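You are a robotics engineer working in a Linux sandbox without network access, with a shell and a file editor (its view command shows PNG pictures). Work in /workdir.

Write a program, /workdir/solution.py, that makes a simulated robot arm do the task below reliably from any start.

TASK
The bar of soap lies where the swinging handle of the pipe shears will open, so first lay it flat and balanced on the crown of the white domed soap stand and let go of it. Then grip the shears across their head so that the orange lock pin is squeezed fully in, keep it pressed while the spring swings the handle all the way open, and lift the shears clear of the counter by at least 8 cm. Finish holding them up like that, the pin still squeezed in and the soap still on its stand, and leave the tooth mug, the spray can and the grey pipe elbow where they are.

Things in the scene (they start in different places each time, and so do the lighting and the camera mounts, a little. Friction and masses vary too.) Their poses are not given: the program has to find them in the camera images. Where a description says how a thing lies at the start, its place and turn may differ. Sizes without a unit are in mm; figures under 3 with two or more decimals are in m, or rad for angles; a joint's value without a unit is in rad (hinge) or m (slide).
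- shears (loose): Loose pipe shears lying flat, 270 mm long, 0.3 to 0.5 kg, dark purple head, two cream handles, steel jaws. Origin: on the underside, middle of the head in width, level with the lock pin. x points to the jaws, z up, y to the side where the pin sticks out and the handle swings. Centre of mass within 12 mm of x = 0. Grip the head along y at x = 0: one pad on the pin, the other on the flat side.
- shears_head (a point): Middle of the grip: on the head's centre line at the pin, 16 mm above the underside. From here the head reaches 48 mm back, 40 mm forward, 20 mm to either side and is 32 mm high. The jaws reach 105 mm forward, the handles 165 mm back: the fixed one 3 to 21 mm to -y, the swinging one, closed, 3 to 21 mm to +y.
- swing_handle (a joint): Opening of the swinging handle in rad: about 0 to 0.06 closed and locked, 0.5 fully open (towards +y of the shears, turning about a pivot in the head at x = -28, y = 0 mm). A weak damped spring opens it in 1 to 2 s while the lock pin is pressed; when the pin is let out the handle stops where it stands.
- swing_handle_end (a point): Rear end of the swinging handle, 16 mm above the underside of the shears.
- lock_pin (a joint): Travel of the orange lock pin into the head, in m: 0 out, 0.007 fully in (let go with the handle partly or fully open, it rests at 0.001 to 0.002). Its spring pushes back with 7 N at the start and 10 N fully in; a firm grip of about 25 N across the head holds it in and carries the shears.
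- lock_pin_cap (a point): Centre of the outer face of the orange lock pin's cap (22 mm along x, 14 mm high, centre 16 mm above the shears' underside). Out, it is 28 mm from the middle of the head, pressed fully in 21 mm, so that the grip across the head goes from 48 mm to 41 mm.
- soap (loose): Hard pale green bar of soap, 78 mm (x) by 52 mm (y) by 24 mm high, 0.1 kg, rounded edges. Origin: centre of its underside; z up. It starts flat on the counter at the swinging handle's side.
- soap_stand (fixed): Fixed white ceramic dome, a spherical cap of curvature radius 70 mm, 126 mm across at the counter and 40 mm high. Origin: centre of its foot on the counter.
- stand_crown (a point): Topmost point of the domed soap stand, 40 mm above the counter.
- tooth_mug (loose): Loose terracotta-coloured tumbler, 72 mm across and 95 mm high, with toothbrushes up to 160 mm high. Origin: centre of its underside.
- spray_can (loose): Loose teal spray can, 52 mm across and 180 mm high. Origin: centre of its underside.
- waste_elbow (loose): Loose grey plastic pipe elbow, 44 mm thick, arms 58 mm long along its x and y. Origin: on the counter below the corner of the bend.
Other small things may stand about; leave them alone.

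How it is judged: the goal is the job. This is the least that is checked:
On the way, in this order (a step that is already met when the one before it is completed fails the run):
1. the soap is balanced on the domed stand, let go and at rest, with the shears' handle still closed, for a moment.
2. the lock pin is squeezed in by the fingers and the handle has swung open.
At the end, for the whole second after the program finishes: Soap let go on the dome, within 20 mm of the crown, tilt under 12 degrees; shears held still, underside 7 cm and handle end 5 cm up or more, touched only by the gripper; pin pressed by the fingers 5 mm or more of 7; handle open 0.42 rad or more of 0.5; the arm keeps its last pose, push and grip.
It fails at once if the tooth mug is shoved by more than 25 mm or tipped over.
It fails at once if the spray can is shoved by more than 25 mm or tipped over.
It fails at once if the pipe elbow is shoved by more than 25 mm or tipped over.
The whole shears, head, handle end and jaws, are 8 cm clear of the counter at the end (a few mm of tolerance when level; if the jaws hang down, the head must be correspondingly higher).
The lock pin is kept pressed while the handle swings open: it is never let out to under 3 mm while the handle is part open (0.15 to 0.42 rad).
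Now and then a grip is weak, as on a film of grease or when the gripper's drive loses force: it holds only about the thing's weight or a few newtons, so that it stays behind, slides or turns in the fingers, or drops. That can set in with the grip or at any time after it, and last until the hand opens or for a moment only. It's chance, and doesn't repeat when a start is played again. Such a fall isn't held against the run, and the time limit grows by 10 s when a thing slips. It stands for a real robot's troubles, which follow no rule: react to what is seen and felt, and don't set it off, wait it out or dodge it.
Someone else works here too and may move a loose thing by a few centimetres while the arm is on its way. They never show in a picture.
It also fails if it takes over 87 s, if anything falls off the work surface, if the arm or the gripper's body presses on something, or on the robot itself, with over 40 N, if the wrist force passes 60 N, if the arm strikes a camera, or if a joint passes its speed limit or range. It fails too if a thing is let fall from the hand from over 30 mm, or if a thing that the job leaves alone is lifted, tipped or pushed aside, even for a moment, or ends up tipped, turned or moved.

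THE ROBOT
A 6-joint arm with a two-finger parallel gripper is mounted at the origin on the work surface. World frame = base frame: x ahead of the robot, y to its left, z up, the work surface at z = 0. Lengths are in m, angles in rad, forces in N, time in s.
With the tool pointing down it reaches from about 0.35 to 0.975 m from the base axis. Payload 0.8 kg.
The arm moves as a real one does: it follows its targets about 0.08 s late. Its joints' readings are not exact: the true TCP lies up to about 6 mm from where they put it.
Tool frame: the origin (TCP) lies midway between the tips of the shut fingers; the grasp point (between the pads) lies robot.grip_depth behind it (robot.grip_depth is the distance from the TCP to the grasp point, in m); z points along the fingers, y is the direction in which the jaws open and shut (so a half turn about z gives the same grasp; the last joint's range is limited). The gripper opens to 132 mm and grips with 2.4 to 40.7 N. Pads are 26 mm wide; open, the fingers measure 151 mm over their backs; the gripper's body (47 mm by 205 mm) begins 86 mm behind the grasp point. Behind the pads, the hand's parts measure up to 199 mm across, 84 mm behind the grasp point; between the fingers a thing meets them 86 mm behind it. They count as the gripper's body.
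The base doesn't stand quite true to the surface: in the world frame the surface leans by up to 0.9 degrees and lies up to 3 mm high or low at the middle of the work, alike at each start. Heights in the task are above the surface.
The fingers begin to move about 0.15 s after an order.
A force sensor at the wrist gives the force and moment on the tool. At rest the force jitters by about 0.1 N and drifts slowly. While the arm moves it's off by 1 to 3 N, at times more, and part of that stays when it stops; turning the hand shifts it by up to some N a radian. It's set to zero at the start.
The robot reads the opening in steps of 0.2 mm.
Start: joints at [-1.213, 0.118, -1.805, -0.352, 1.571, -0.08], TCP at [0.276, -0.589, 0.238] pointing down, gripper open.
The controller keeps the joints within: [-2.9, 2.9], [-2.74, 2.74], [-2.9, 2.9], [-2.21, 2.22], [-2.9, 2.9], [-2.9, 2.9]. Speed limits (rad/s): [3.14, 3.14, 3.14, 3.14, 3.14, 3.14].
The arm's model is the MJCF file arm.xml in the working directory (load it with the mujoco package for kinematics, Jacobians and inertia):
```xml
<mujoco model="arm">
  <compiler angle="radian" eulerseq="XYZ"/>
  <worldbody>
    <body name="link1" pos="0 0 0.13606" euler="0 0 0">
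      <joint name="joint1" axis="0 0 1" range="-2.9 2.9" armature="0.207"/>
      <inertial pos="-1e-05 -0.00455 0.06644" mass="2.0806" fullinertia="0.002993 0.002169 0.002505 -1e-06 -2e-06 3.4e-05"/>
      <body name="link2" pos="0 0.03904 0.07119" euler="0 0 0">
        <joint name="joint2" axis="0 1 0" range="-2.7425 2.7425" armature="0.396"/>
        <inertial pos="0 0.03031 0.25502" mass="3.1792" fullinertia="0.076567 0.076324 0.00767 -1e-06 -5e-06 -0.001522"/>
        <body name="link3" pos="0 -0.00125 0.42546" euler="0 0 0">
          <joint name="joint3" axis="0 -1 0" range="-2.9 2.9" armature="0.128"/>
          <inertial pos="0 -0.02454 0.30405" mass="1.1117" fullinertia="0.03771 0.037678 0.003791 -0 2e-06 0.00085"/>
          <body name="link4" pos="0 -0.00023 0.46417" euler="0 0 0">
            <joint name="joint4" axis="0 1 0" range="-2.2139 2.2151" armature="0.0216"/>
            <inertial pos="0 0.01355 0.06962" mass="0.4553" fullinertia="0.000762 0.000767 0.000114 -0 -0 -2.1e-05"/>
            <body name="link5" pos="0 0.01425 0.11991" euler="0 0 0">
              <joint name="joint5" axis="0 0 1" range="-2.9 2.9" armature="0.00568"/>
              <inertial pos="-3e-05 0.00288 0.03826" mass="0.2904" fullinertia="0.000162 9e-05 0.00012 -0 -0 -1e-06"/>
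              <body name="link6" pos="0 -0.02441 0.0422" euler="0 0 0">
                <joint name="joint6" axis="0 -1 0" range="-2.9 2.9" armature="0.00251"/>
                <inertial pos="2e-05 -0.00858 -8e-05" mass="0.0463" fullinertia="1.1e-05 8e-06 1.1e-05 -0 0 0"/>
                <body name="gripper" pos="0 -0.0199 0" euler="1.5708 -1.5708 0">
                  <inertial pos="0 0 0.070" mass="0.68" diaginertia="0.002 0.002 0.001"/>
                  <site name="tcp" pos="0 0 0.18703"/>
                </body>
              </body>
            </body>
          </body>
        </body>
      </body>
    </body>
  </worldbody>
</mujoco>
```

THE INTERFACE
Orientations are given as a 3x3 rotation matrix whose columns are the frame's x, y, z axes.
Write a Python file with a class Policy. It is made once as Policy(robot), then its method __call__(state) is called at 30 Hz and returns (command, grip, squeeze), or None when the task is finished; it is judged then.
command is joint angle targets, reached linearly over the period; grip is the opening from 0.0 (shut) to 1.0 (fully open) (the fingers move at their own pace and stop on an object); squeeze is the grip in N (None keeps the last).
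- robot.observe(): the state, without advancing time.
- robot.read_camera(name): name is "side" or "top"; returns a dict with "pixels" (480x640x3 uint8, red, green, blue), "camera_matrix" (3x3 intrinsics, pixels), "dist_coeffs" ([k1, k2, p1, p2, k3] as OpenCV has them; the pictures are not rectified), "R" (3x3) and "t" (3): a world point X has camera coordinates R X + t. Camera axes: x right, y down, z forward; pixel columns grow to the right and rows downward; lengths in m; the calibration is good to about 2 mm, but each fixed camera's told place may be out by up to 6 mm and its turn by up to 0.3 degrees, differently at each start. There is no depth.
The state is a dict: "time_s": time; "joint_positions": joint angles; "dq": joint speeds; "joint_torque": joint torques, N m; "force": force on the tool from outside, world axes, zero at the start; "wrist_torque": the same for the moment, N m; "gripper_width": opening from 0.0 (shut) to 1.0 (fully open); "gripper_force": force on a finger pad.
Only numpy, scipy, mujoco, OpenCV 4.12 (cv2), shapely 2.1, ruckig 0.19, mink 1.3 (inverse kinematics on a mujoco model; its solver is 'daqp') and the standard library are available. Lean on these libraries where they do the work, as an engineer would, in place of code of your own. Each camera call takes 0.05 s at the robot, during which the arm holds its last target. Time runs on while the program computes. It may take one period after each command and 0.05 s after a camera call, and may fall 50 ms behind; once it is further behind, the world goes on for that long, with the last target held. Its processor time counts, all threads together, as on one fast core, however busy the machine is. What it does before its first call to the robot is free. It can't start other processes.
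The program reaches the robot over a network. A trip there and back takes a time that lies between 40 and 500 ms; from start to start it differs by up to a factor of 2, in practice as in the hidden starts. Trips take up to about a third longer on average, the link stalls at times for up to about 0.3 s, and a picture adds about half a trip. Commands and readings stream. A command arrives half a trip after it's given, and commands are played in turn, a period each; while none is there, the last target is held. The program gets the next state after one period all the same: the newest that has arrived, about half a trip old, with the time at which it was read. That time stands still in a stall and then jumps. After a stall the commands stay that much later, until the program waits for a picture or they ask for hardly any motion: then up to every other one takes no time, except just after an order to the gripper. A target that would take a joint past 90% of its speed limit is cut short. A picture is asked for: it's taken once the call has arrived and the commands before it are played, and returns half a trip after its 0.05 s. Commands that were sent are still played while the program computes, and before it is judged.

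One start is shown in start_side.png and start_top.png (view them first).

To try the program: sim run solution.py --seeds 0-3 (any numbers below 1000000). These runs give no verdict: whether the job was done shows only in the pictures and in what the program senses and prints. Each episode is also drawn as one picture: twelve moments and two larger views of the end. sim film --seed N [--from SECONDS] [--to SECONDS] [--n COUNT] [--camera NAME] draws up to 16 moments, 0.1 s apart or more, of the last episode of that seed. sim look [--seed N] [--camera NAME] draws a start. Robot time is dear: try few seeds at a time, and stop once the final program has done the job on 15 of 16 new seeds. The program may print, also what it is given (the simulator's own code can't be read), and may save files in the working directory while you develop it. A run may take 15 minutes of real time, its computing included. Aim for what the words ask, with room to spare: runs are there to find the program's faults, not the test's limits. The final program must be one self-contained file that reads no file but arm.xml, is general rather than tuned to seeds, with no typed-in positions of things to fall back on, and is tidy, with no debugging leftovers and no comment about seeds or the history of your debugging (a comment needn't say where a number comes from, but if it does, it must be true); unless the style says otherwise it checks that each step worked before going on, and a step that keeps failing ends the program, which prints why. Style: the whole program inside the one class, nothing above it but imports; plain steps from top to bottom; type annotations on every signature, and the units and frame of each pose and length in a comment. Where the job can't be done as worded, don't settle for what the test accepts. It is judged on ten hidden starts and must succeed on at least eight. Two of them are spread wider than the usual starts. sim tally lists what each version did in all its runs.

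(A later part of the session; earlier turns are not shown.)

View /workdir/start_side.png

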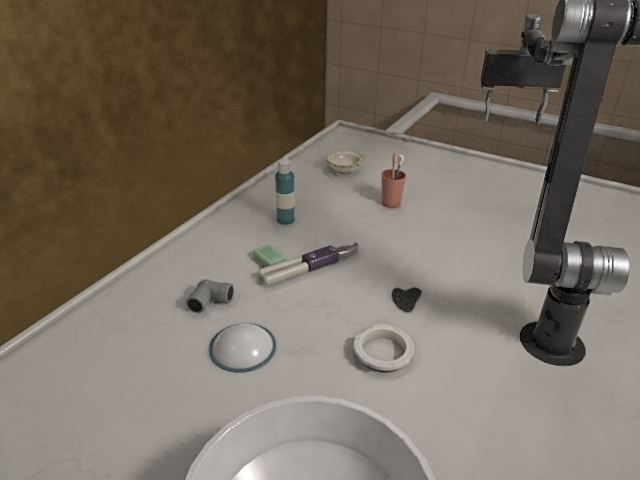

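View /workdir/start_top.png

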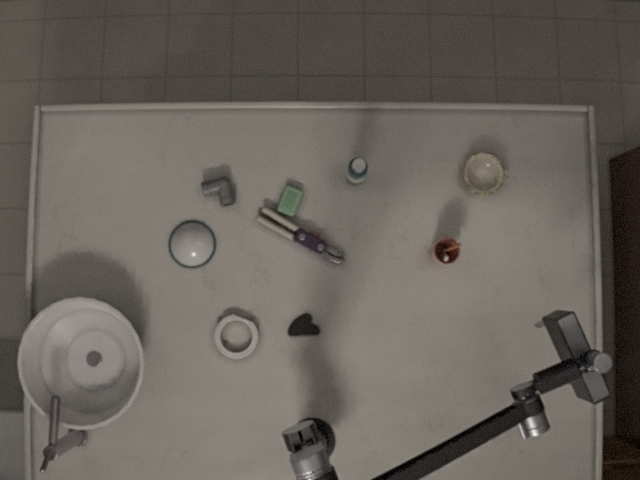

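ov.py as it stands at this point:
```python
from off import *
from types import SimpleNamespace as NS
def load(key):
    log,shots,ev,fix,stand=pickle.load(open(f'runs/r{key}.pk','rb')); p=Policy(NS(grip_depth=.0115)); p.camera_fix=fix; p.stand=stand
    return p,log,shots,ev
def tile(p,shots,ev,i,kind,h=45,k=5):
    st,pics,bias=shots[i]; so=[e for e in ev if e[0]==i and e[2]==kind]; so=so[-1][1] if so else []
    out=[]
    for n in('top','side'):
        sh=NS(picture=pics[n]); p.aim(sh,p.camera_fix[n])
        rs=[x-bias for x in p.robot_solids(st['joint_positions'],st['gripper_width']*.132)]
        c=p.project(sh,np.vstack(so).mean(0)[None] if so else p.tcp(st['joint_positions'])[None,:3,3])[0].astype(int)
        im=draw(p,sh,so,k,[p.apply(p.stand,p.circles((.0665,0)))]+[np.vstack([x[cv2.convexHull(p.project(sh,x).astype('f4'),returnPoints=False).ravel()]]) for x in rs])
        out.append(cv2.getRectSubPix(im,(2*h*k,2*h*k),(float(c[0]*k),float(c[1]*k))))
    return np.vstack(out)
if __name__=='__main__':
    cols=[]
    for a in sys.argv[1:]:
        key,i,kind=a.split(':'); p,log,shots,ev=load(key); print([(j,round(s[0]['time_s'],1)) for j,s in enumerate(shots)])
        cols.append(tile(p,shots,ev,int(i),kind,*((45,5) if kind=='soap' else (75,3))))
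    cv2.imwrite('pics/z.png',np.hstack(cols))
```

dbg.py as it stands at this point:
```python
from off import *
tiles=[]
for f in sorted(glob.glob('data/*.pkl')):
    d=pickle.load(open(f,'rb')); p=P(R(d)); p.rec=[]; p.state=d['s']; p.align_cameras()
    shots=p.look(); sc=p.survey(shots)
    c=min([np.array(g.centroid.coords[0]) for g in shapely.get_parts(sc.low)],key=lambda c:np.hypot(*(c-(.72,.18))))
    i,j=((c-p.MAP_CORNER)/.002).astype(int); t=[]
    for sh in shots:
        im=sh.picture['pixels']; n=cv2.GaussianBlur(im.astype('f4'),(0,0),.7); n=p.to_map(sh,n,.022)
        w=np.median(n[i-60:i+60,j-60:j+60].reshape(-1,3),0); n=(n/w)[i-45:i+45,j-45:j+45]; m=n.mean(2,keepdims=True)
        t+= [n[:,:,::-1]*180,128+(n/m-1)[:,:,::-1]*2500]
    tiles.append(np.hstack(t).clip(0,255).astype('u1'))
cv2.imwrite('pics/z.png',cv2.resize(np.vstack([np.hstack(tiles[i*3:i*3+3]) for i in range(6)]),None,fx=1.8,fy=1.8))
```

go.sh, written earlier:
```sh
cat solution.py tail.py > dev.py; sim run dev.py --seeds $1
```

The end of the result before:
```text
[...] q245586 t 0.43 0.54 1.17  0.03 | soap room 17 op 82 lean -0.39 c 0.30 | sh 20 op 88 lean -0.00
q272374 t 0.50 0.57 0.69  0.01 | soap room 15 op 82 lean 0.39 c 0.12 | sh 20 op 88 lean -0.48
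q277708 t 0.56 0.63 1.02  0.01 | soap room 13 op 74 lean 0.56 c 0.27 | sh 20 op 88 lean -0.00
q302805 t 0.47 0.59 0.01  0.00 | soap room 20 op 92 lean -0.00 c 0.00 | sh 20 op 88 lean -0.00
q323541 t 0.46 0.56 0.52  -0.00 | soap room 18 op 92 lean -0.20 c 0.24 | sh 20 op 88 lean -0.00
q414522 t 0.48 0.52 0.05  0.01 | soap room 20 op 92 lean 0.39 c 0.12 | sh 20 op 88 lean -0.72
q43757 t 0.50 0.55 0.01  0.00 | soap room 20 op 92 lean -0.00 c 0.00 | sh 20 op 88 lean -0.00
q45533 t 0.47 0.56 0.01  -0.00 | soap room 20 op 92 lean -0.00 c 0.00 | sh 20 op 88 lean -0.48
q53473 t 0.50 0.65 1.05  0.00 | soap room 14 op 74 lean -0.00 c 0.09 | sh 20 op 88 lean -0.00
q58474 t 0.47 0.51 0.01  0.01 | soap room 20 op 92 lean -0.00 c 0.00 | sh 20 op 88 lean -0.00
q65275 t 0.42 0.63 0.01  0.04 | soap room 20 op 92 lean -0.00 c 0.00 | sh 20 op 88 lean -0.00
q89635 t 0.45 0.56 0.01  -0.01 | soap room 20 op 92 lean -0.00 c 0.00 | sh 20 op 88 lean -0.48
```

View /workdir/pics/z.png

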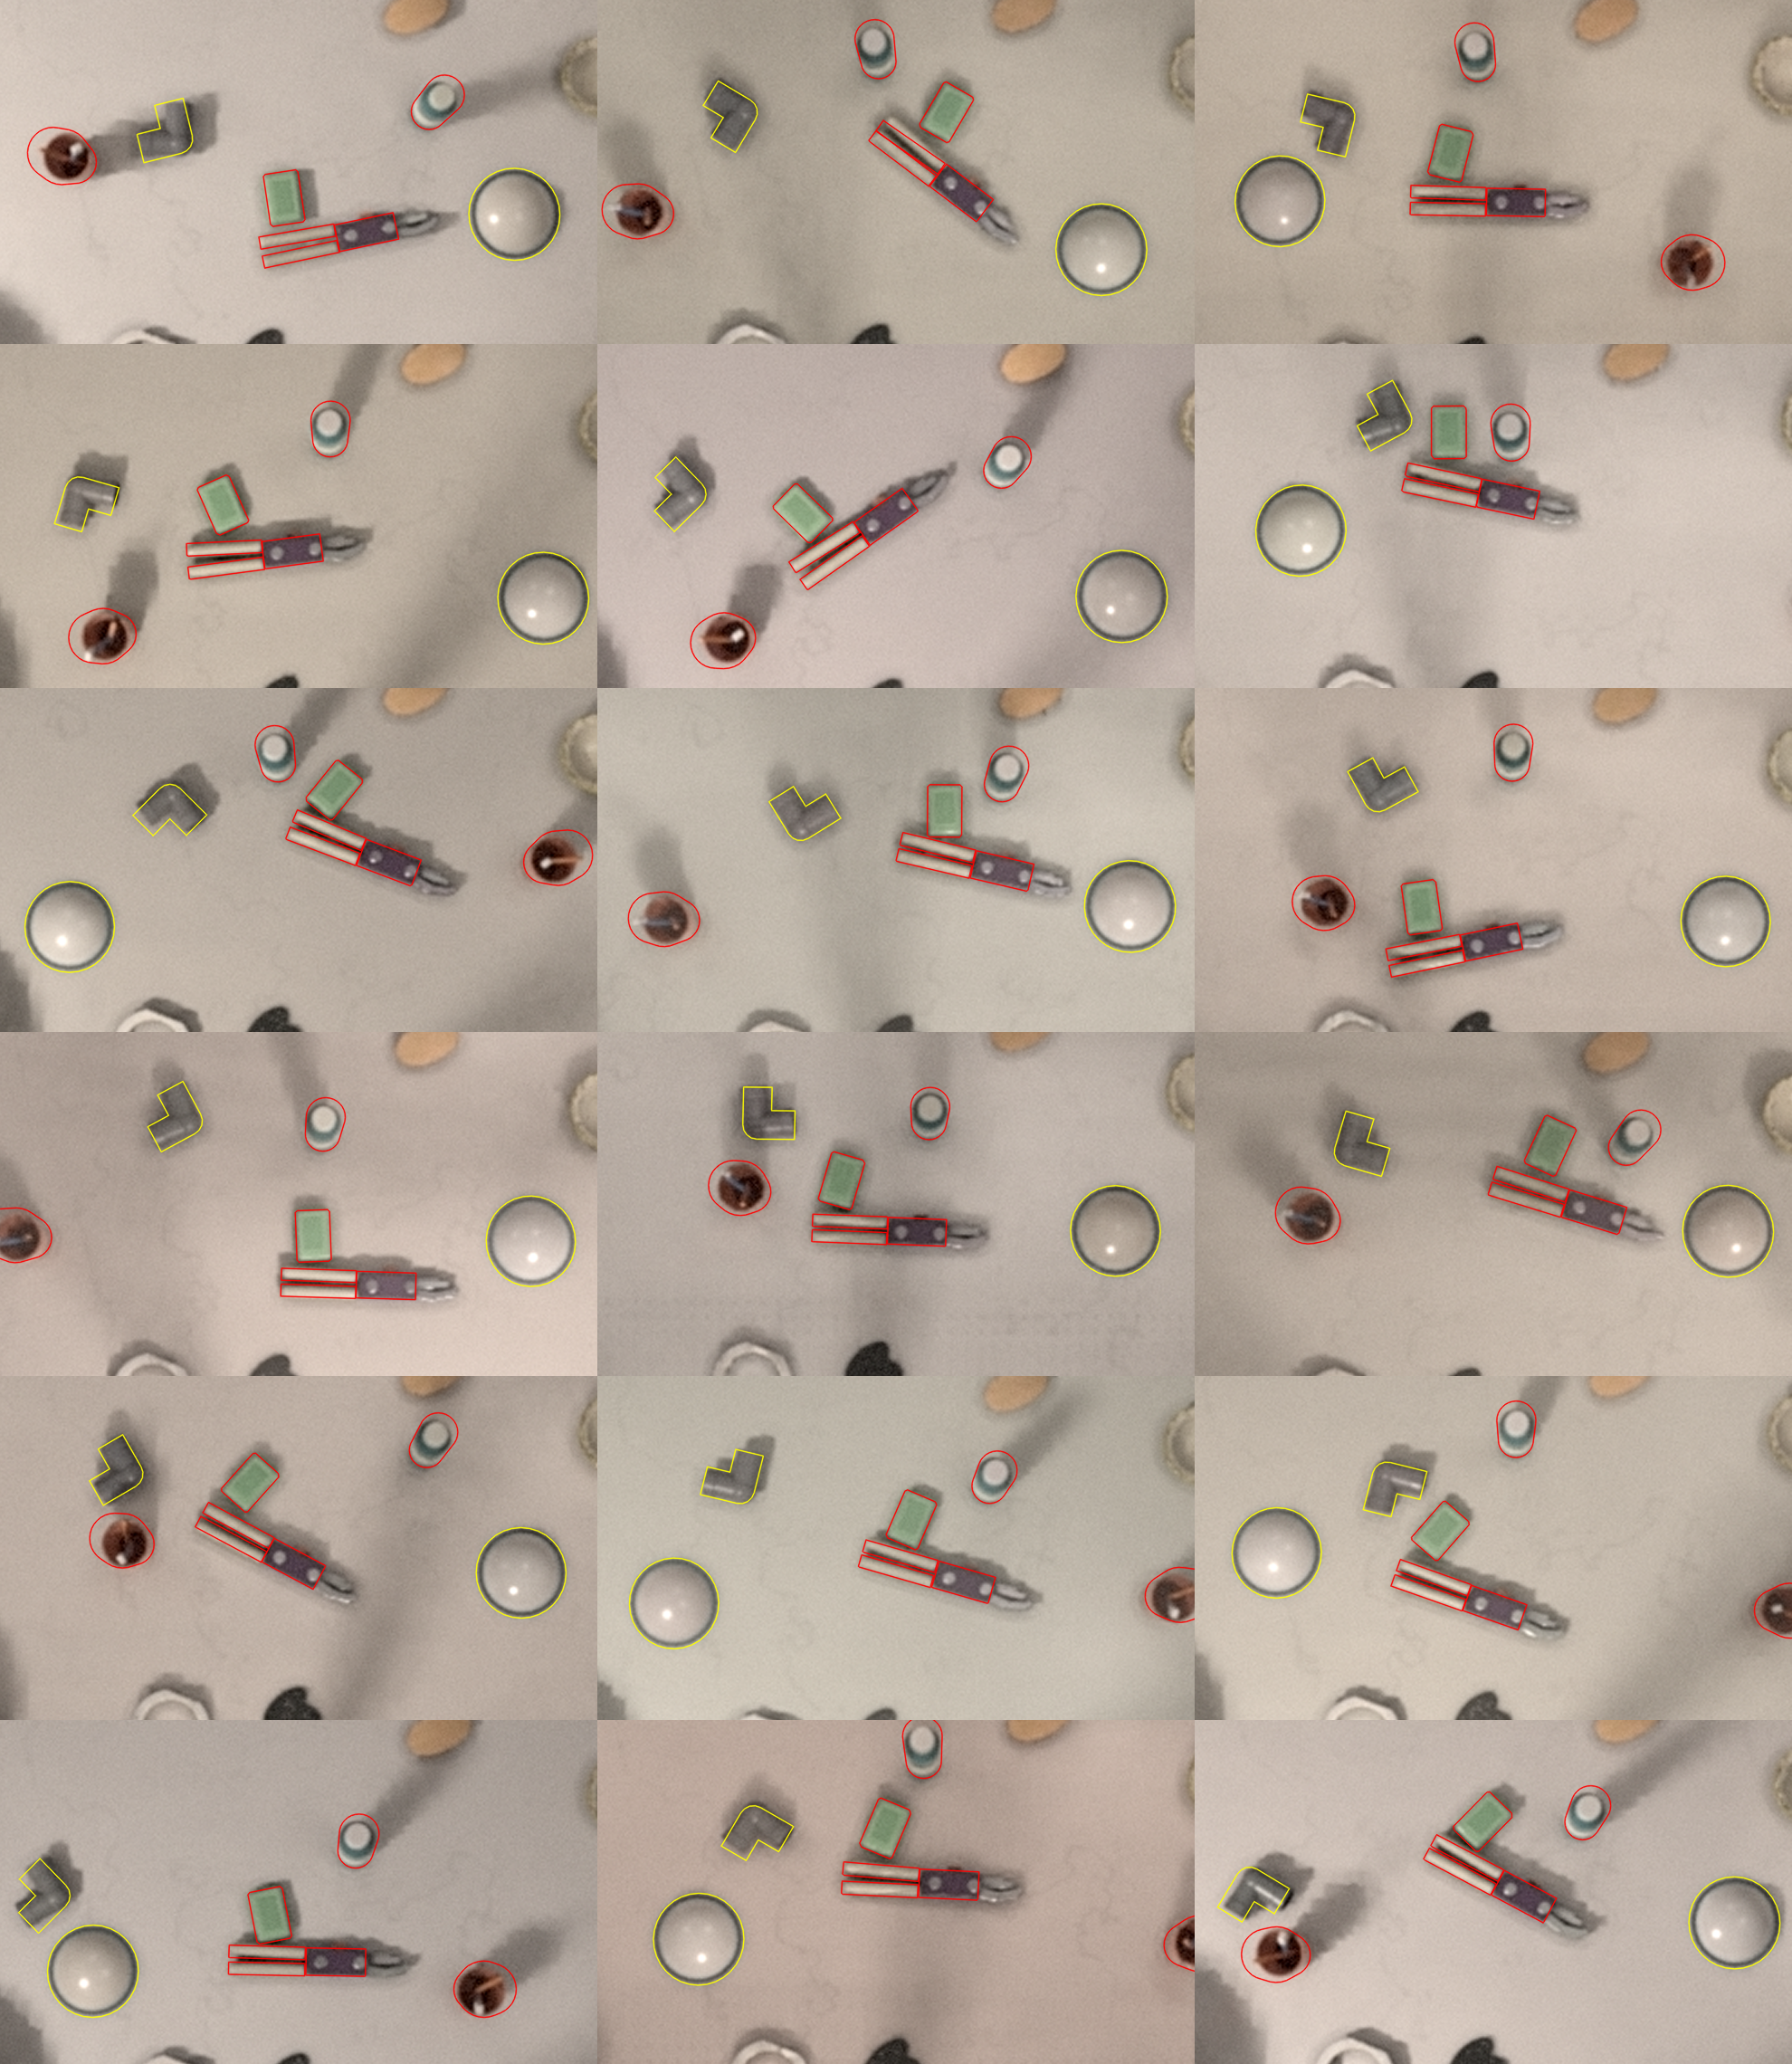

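```bash
cd /workdir; sh go.sh 7; sh go.sh 5;  sh go.sh 13
```

```text
seed 7: ran (52.94 s, 3.52 s of it while the program computed)
  peaks (forces smoothed over 0.04 s; joint_speed as a share of its limit): {'wrist_N': 8.23, 'joint_speed': 0.7}
  printed:
    0.9 survey soap-crown [ 155.  -223.3  -40. ] tilt 0.0 ov 0.92 swing 0.00 shears [615.9 -10.9]
    0.9 grasp room 11 open 68 lean -0.56 cost 0.27
    14.1 closed 25.0 w 52.2 f 24.7 bias [0. 0. 4.]
    15.6 held: fit-guess [ 2.7  0.5 -0.6] off crown [ 157.6 -222.4    9.2] tilt 1.0 ov 0.91 px 302 bias [0. 0. 4.]
    21.4 held: fit-guess [ 2.9  0.8 -3.9] off crown [3.3 0.8 8.6] tilt 0.1 ov 0.91 px 1108 bias [ 0.  -0.5  4. ]
    26.6 held: fit-guess [ 2.5  1.3 -0.8] off crown [-1.9 -0.   0.1] tilt 0.1 ov 0.91 px 1102 bias [ 0.  -0.5  6. ]
    33.5 survey soap-crown [-1.3 -0.  -0.6] tilt 2.9 ov 0.91 swing 0.02 shears [615.9 -11.1]
    33.5 grasp room 11 open 64 lean -0.56 cost 0.18
    45.8 closed 5.0 w 47.7 f 5.0 bias [ 0.  -0.5  4.1]
    46.4 closed 38.0 w 40.5 f 38.0 bias [ 0.  -0.5  4.1]
    47.7 shears d [ 8.7 -2.7  0. ] pitch 0.0 ov 0.78 px 2029 w 40.5 swing 0.51 F [ 0.  -0.7 -0.5]
    51.5 shears d [0.1 0.3 1.8] pitch -0.1 ov 0.84 px 1695 w 40.5 swing 0.50 F [-0.2 -0.4 -3.7]
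    Done: the soap is on its stand and the shears are held up, open.
    51.5 end key 172560
seed 7 drawn, picture: /workdir/pics/film_22_7.png
1 run
seed 5: ran (49.39 s, 3.23 s of it while the program computed)
  peaks (forces smoothed over 0.04 s; joint_speed as a share of its limit): {'wrist_N': 6.45, 'joint_speed': 0.71}
  printed:
    0.8 survey soap-crown [ 206.8 -409.5  -40. ] tilt 0.0 ov 0.89 swing 0.03 shears [ 570.5 -158.9]
    0.8 grasp room 17 open 82 lean -0.39 cost 0.30
    14.0 closed 25.0 w 52.0 f 24.8 bias [0.  0.  3.3]
    15.5 held: fit-guess [1.7 0.5 0.2] off crown [ 208.  -408.5    9.9] tilt 0.6 ov 0.89 px 661 bias [0.  0.  3.3]
    21.4 held: fit-guess [ 3.3 -6.5 -5. ] off crown [ 3.9 -6.5  7.6] tilt 0.1 ov 0.93 px 1118 bias [-0.9 -1.1  3.3]
    26.0 held: fit-guess [ 2.8 -5.7 -0.6] off crown [-1.7  0.3  0.7] tilt 0.1 ov 0.92 px 1134 bias [-0.9 -1.1  6.9]
    31.8 survey soap-crown [-1.4  0.7 -0.4] tilt 2.8 ov 0.94 swing 0.07 shears [ 570.5 -158.5]
    31.8 grasp room 20 open 88 lean -0.00 cost 0.00
    43.4 closed 5.0 w 47.9 f 5.0 bias [-0.9 -1.1  4.7]
    44.0 closed 38.0 w 40.5 f 38.0 bias [-0.9 -1.1  4.7]
    45.2 shears d [ 4.9 -0.9  0. ] pitch 0.0 ov 0.70 px 1723 w 40.5 swing 0.50 F [-0.2 -1.2 -1.3]
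    47.9 shears d [ 1.  -1.2 -1.2] pitch -0.7 ov 0.80 px 1925 w 40.5 swing 0.50 F [-0.  -0.8 -3.4]
    Done: the soap is on its stand and the shears are held up, open.
    47.9 end key 245586
seed 5 drawn, picture: /workdir/pics/film_23_5.png
1 run
seed 13: ran (47.08 s, 3.4 s of it while the program computed)
  peaks (forces smoothed over 0.04 s; joint_speed as a share of its limit): {'wrist_N': 19.29, 'joint_speed': 0.7}
  printed:
    0.9 survey soap-crown [  28.  -255.2  -40. ] tilt 0.0 ov 0.91 swing 0.00 shears [482.2  -1.5]
    0.9 grasp room 14 open 74 lean -0.00 cost 0.09
    13.5 closed 25.0 w 51.8 f 25.0 bias [0.  0.  5.7]
    15.0 held: fit-guess [ 6.   1.4 -0.9] off crown [  32.8 -254.9    8.8] tilt 0.3 ov 0.92 px 489 bias [0.  0.  5.7]
    19.0 held: fit-guess [-2.8 -1.8  1.1] off crown [-2.9 -1.9 12.9] tilt 0.0 ov 0.91 px 920 bias [-3.4 -3.7  5.7]
    24.2 held: fit-guess [-2.1 -2.9  1.1] off crown [0.  0.1 2.7] tilt 0.3 ov 0.92 px 902 bias [-3.4 -3.7  7.5]
    30.6 survey soap-crown [ 2.2 -0.3 -0.5] tilt 8.1 ov 0.92 swing 0.02 shears [482.1  -1.6]
    30.6 grasp room 20 open 88 lean -0.00 cost 0.00
    41.0 closed 5.0 w 47.9 f 5.0 bias [-3.4 -3.7  5.7]
    41.6 closed 38.0 w 40.5 f 38.0 bias [-3.4 -3.7  5.7]
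    42.9 shears d [ 4.4 -1.2  0. ] pitch 0.0 ov 0.70 px 1905 w 40.5 swing 0.51 F [ 0.8 -0.4 -0.2]
    45.6 shears d [ 0.5 -1.1  1.6] pitch 0.3 ov 0.81 px 2093 w 40.5 swing 0.51 F [ 1.  -0.5 -4.2]
    Done: the soap is on its stand and the shears are held up, open.
    45.6 end key 53473
seed 13 drawn, picture: /workdir/pics/film_24_13.png
1 run
```

```bash
cd /workdir; sim film --seed 13 --from 25.2 --to 33 --n 12 --camera side; python ov.py 53473:6:soap 53473:7:soap 53473:8:x 53473:11:head; python - <<'E'
from ov import *
p,log,shots,ev=load(53473)
F=np.array([l[0]['force'] for l in log]); t=np.array([l[0]['time_s'] for l in log]); i=np.linalg.norm(F,axis=1)>8; print(t[i].round(1),F[i][::3])
for i in range(7,12):
    st,pics,b=shots[i]; p.robot=NS(grip_depth=.0115,read_camera=lambda n:pics[n],observe=lambda:st); sh=p.look()
    g=p.blob_pose(sh[0],'soap',.052); r=p.fit_soap(sh,g,(.02,.02,.002,.1,.1,.2,0),[]); print(st['time_s'],(r.pose[:3,3]-p.stand[:3,3])*1e3,np.degrees(r.pose[:2,2]),r.overlap)
E
```

View /workdir/pics/z.png

```text
picture: /workdir/pics/part_0_13.png
[(0, 0.2), (1, 0.9), (2, 5.0), (3, 8.4), (4, 15.0), (5, 19.0), (6, 24.2), (7, 30.6), (8, 33.4), (9, 35.6), (10, 42.9), (11, 45.6)]
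[(0, 0.2), (1, 0.9), (2, 5.0), (3, 8.4), (4, 15.0), (5, 19.0), (6, 24.2), (7, 30.6), (8, 33.4), (9, 35.6), (10, 42.9), (11, 45.6)]
[(0, 0.2), (1, 0.9), (2, 5.0), (3, 8.4), (4, 15.0), (5, 19.0), (6, 24.2), (7, 30.6), (8, 33.4), (9, 35.6), (10, 42.9), (11, 45.6)]
[(0, 0.2), (1, 0.9), (2, 5.0), (3, 8.4), (4, 15.0), (5, 19.0), (6, 24.2), (7, 30.6), (8, 33.4), (9, 35.6), (10, 42.9), (11, 45.6)]
[39.  39.  39.  39.1 39.1 39.2 39.2 39.2 39.2 39.3 39.3 39.4 39.4 39.4 39.4 39.4 39.4 39.6 39.6 39.6 39.6 41.1] [[-3.7  0.1  8.7]
 [-8.9 -0.1 19.2]
 [-3.  -0.   8.4]
 [-2.5 -0.3  8.3]
 [-2.6 -0.2  8.3]
 [-2.6 -0.2  8.3]
 [-2.4 -0.2  8.3]
 [-2.9 -0.6 11.6]]
30.6417 [ 2.2 -0.3 51.5] [-0.1 -8.1] 0.921525269400219
33.4417 [ 2.2 -0.4 51.4] [-0.4 -8.2] 0.9222132690121583
35.5583 [ 2.2 -0.4 51.4] [-0.5 -8.3] 0.9217314271841803
42.85 [ 2.2 -0.4 51.5] [-0.5 -8.4] 0.9230218315667625
45.5667 [ 2.2 -0.4 51.5] [-0.7 -8.6] 0.9229918035721046
```

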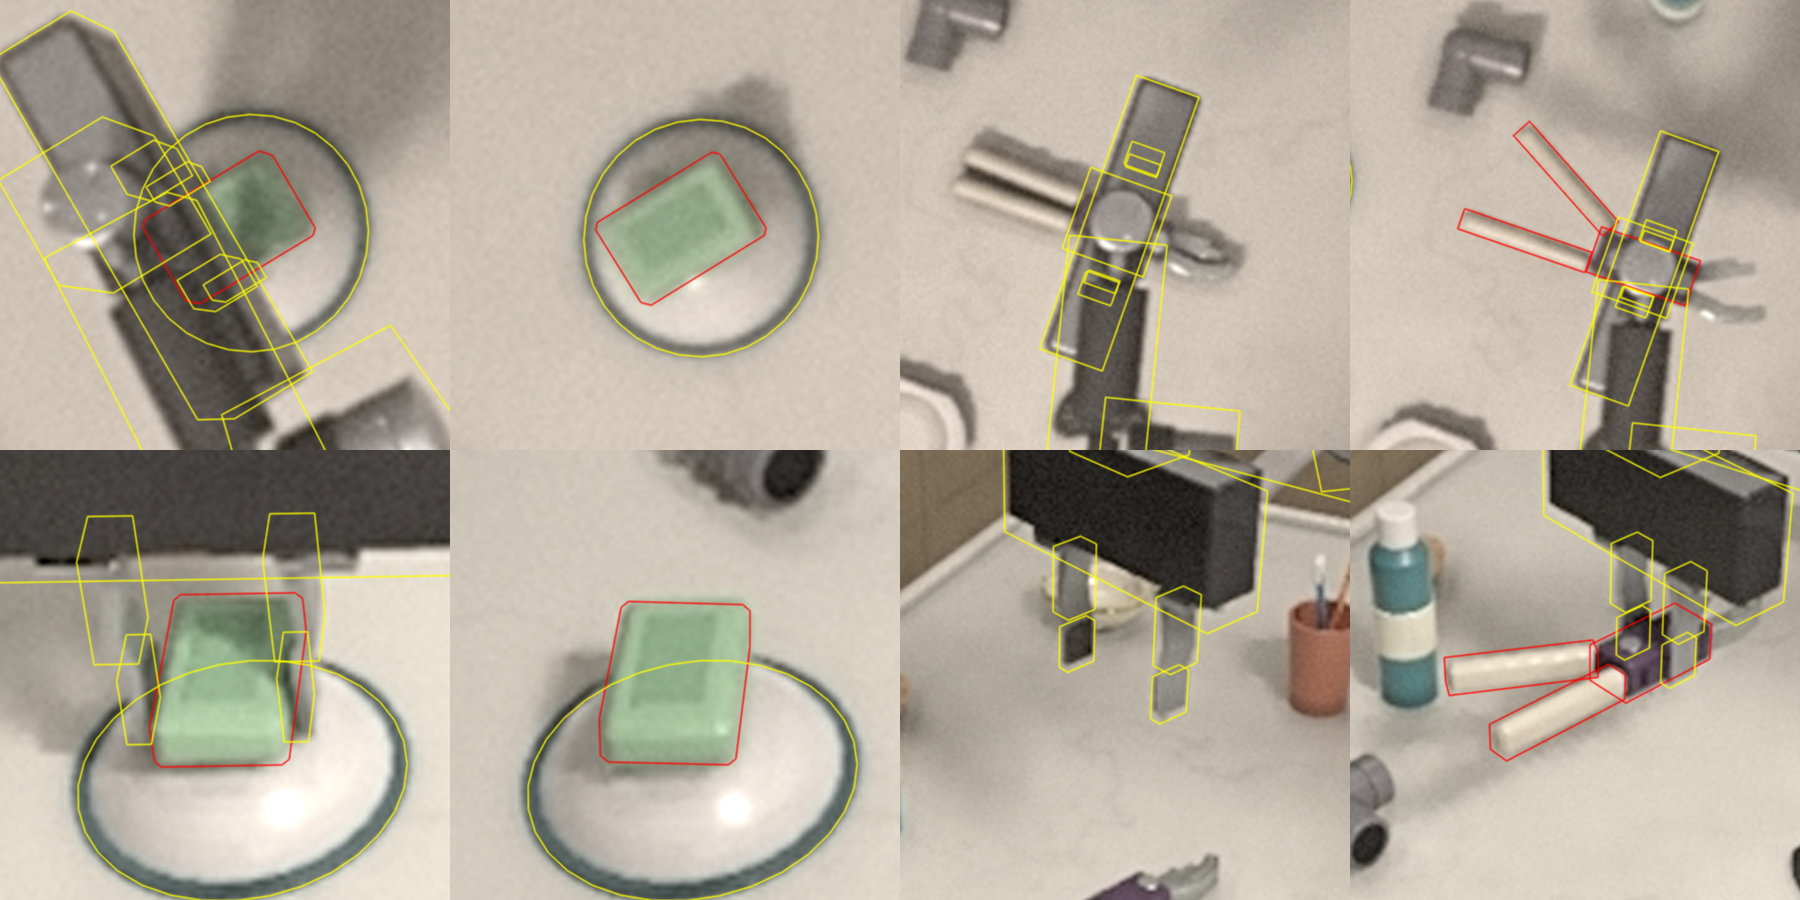

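```bash
cd /workdir; cat > dbg.py <<'E'
from ov import *
class Q(Policy):
    bev=.003; grow=0
    def soap_points(s,soap):
        h=s.SOAP_SIZE/2+s.grow-s.bev*(1-np.eye(3)); return s.apply(soap,np.vstack([s.box(-x,x) for x in h]))
for key in (256702,344987,172560,245586,53473):
  p0,log,shots,ev=load(key); p=Q(NS(grip_depth=.0115)); p.camera_fix=p0.camera_fix;p.stand=p0.stand
  for i in (1,7):
    st,pics,b=shots[i]; p.robot=NS(grip_depth=.0115,read_camera=lambda n:pics[n],observe=lambda:st); sh=p.look(); p.bev=.003;p.grow=0; sc=p.survey(sh); o=[]
    for bev,grow in((.003,0),(.005,0),(.007,0),(.005,.0005)):
        p.bev=bev;p.grow=grow
        g=p.blob_pose(sh[0],'soap',.052 if i>1 else .012); r=p.fit_soap(sh,g,(.02,.02,.002,.1,.1,.2,0),sc.cover+p.shears_parts(sc.shears,sc.swing)); o+=['|',(r.pose[:3,3]-(p.stand[:3,3] if i>1 else sc.soap[:3,3]))*1e3,np.degrees(r.pose[:2,2]),round(r.overlap,3)]
    print(key,i,*o)
E
python dbg.py
```

View /workdir/pics/part_0_13.png

```text
256702 1 | [ 0.7 -0.6 -1.1] [5.  0.1] 0.906 | [ 0.8 -0.5 -0.4] [4.4 1.7] 0.918 | [ 1.  -0.5  0.1] [3.3 3.9] 0.917 | [ 0.7 -0.6 -0.8] [ 3.7 -0.7] 0.918
256702 7 | [-5.3 -1.  50. ] [-4.6 -4.1] 0.922 | [-5.2 -0.9 50. ] [-5.4 -1.7] 0.934 | [-5.2 -0.9 50.1] [-5.2  1.4] 0.94 | [-5.2 -1.1 49.9] [-4.1 -3.4] 0.922
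344987 1 | [-0.2  0.5  1. ] [ 2.4 -7.1] 0.93 | [0.1 0.6 1.1] [ 2.1 -3. ] 0.938 | [0.2 0.5 1.1] [0.9 7.9] 0.95 | [-0.1  0.6  1. ] [ 2.3 -5.3] 0.936
344987 7 | [-0.3  3.7 50.5] [-3.7 -0. ] 0.922 | [-0.4  3.7 50.6] [-0.7  3.4] 0.931 | [-0.4  3.7 50.6] [-0.8  6.8] 0.936 | [-0.4  3.6 50.5] [-0.5  1.5] 0.926
172560 1 | [ 0.4 -0.2 -1.1] [ 0.8 -6.3] 0.929 | [ 0.9 -0.2 -1. ] [0.2 0.6] 0.941 | [ 1.2 -0.1 -0.7] [-1.3  6.2] 0.941 | [ 0.7 -0.3 -1.1] [ 0.5 -3.2] 0.939
172560 7 | [-1.3 -0.  51.4] [2.9 0.1] 0.906 | [-1.5  0.  51.6] [-0.5  2.3] 0.91 | [-1.6  0.1 51.8] [-4.7  3.3] 0.907 | [-1.4  0.  51.4] [2.  1.6] 0.909
245586 1 | [ 0.8 -0.8 -1.9] [2.9 0.2] 0.902 | [ 0.9 -0.8 -1.5] [1.3 1.2] 0.902 | [ 1.1 -0.7 -1.2] [-0.9  2.9] 0.895 | [ 0.7 -0.8 -1.9] [ 0.4 -0.7] 0.91
245586 7 | [-1.4  0.7 51.6] [ 0.4 -2.8] 0.938 | [-1.4  0.7 51.7] [-0.8  1.9] 0.945 | [-1.4  0.7 51.7] [-2.7  5.4] 0.946 | [-1.4  0.7 51.7] [-1.6 -1.4] 0.939
53473 1 | [ 0.7 -0.8 -1.6] [ 3.9 -3. ] 0.926 | [ 0.8 -0.8 -1.4] [ 2.6 -0.6] 0.931 | [ 0.9 -0.8 -1.6] [-1.5  4.1] 0.93 | [ 0.6 -0.8 -1.7] [ 1.4 -3.2] 0.932
53473 7 | [ 2.2 -0.3 51.5] [-0.1 -8.1] 0.922 | [ 2.3 -0.2 51.4] [ 1.2 -2.2] 0.931 | [ 2.3 -0.1 51.7] [1.7 4.2] 0.949 | [ 2.3 -0.2 51.4] [-0.5 -6.5] 0.915
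```

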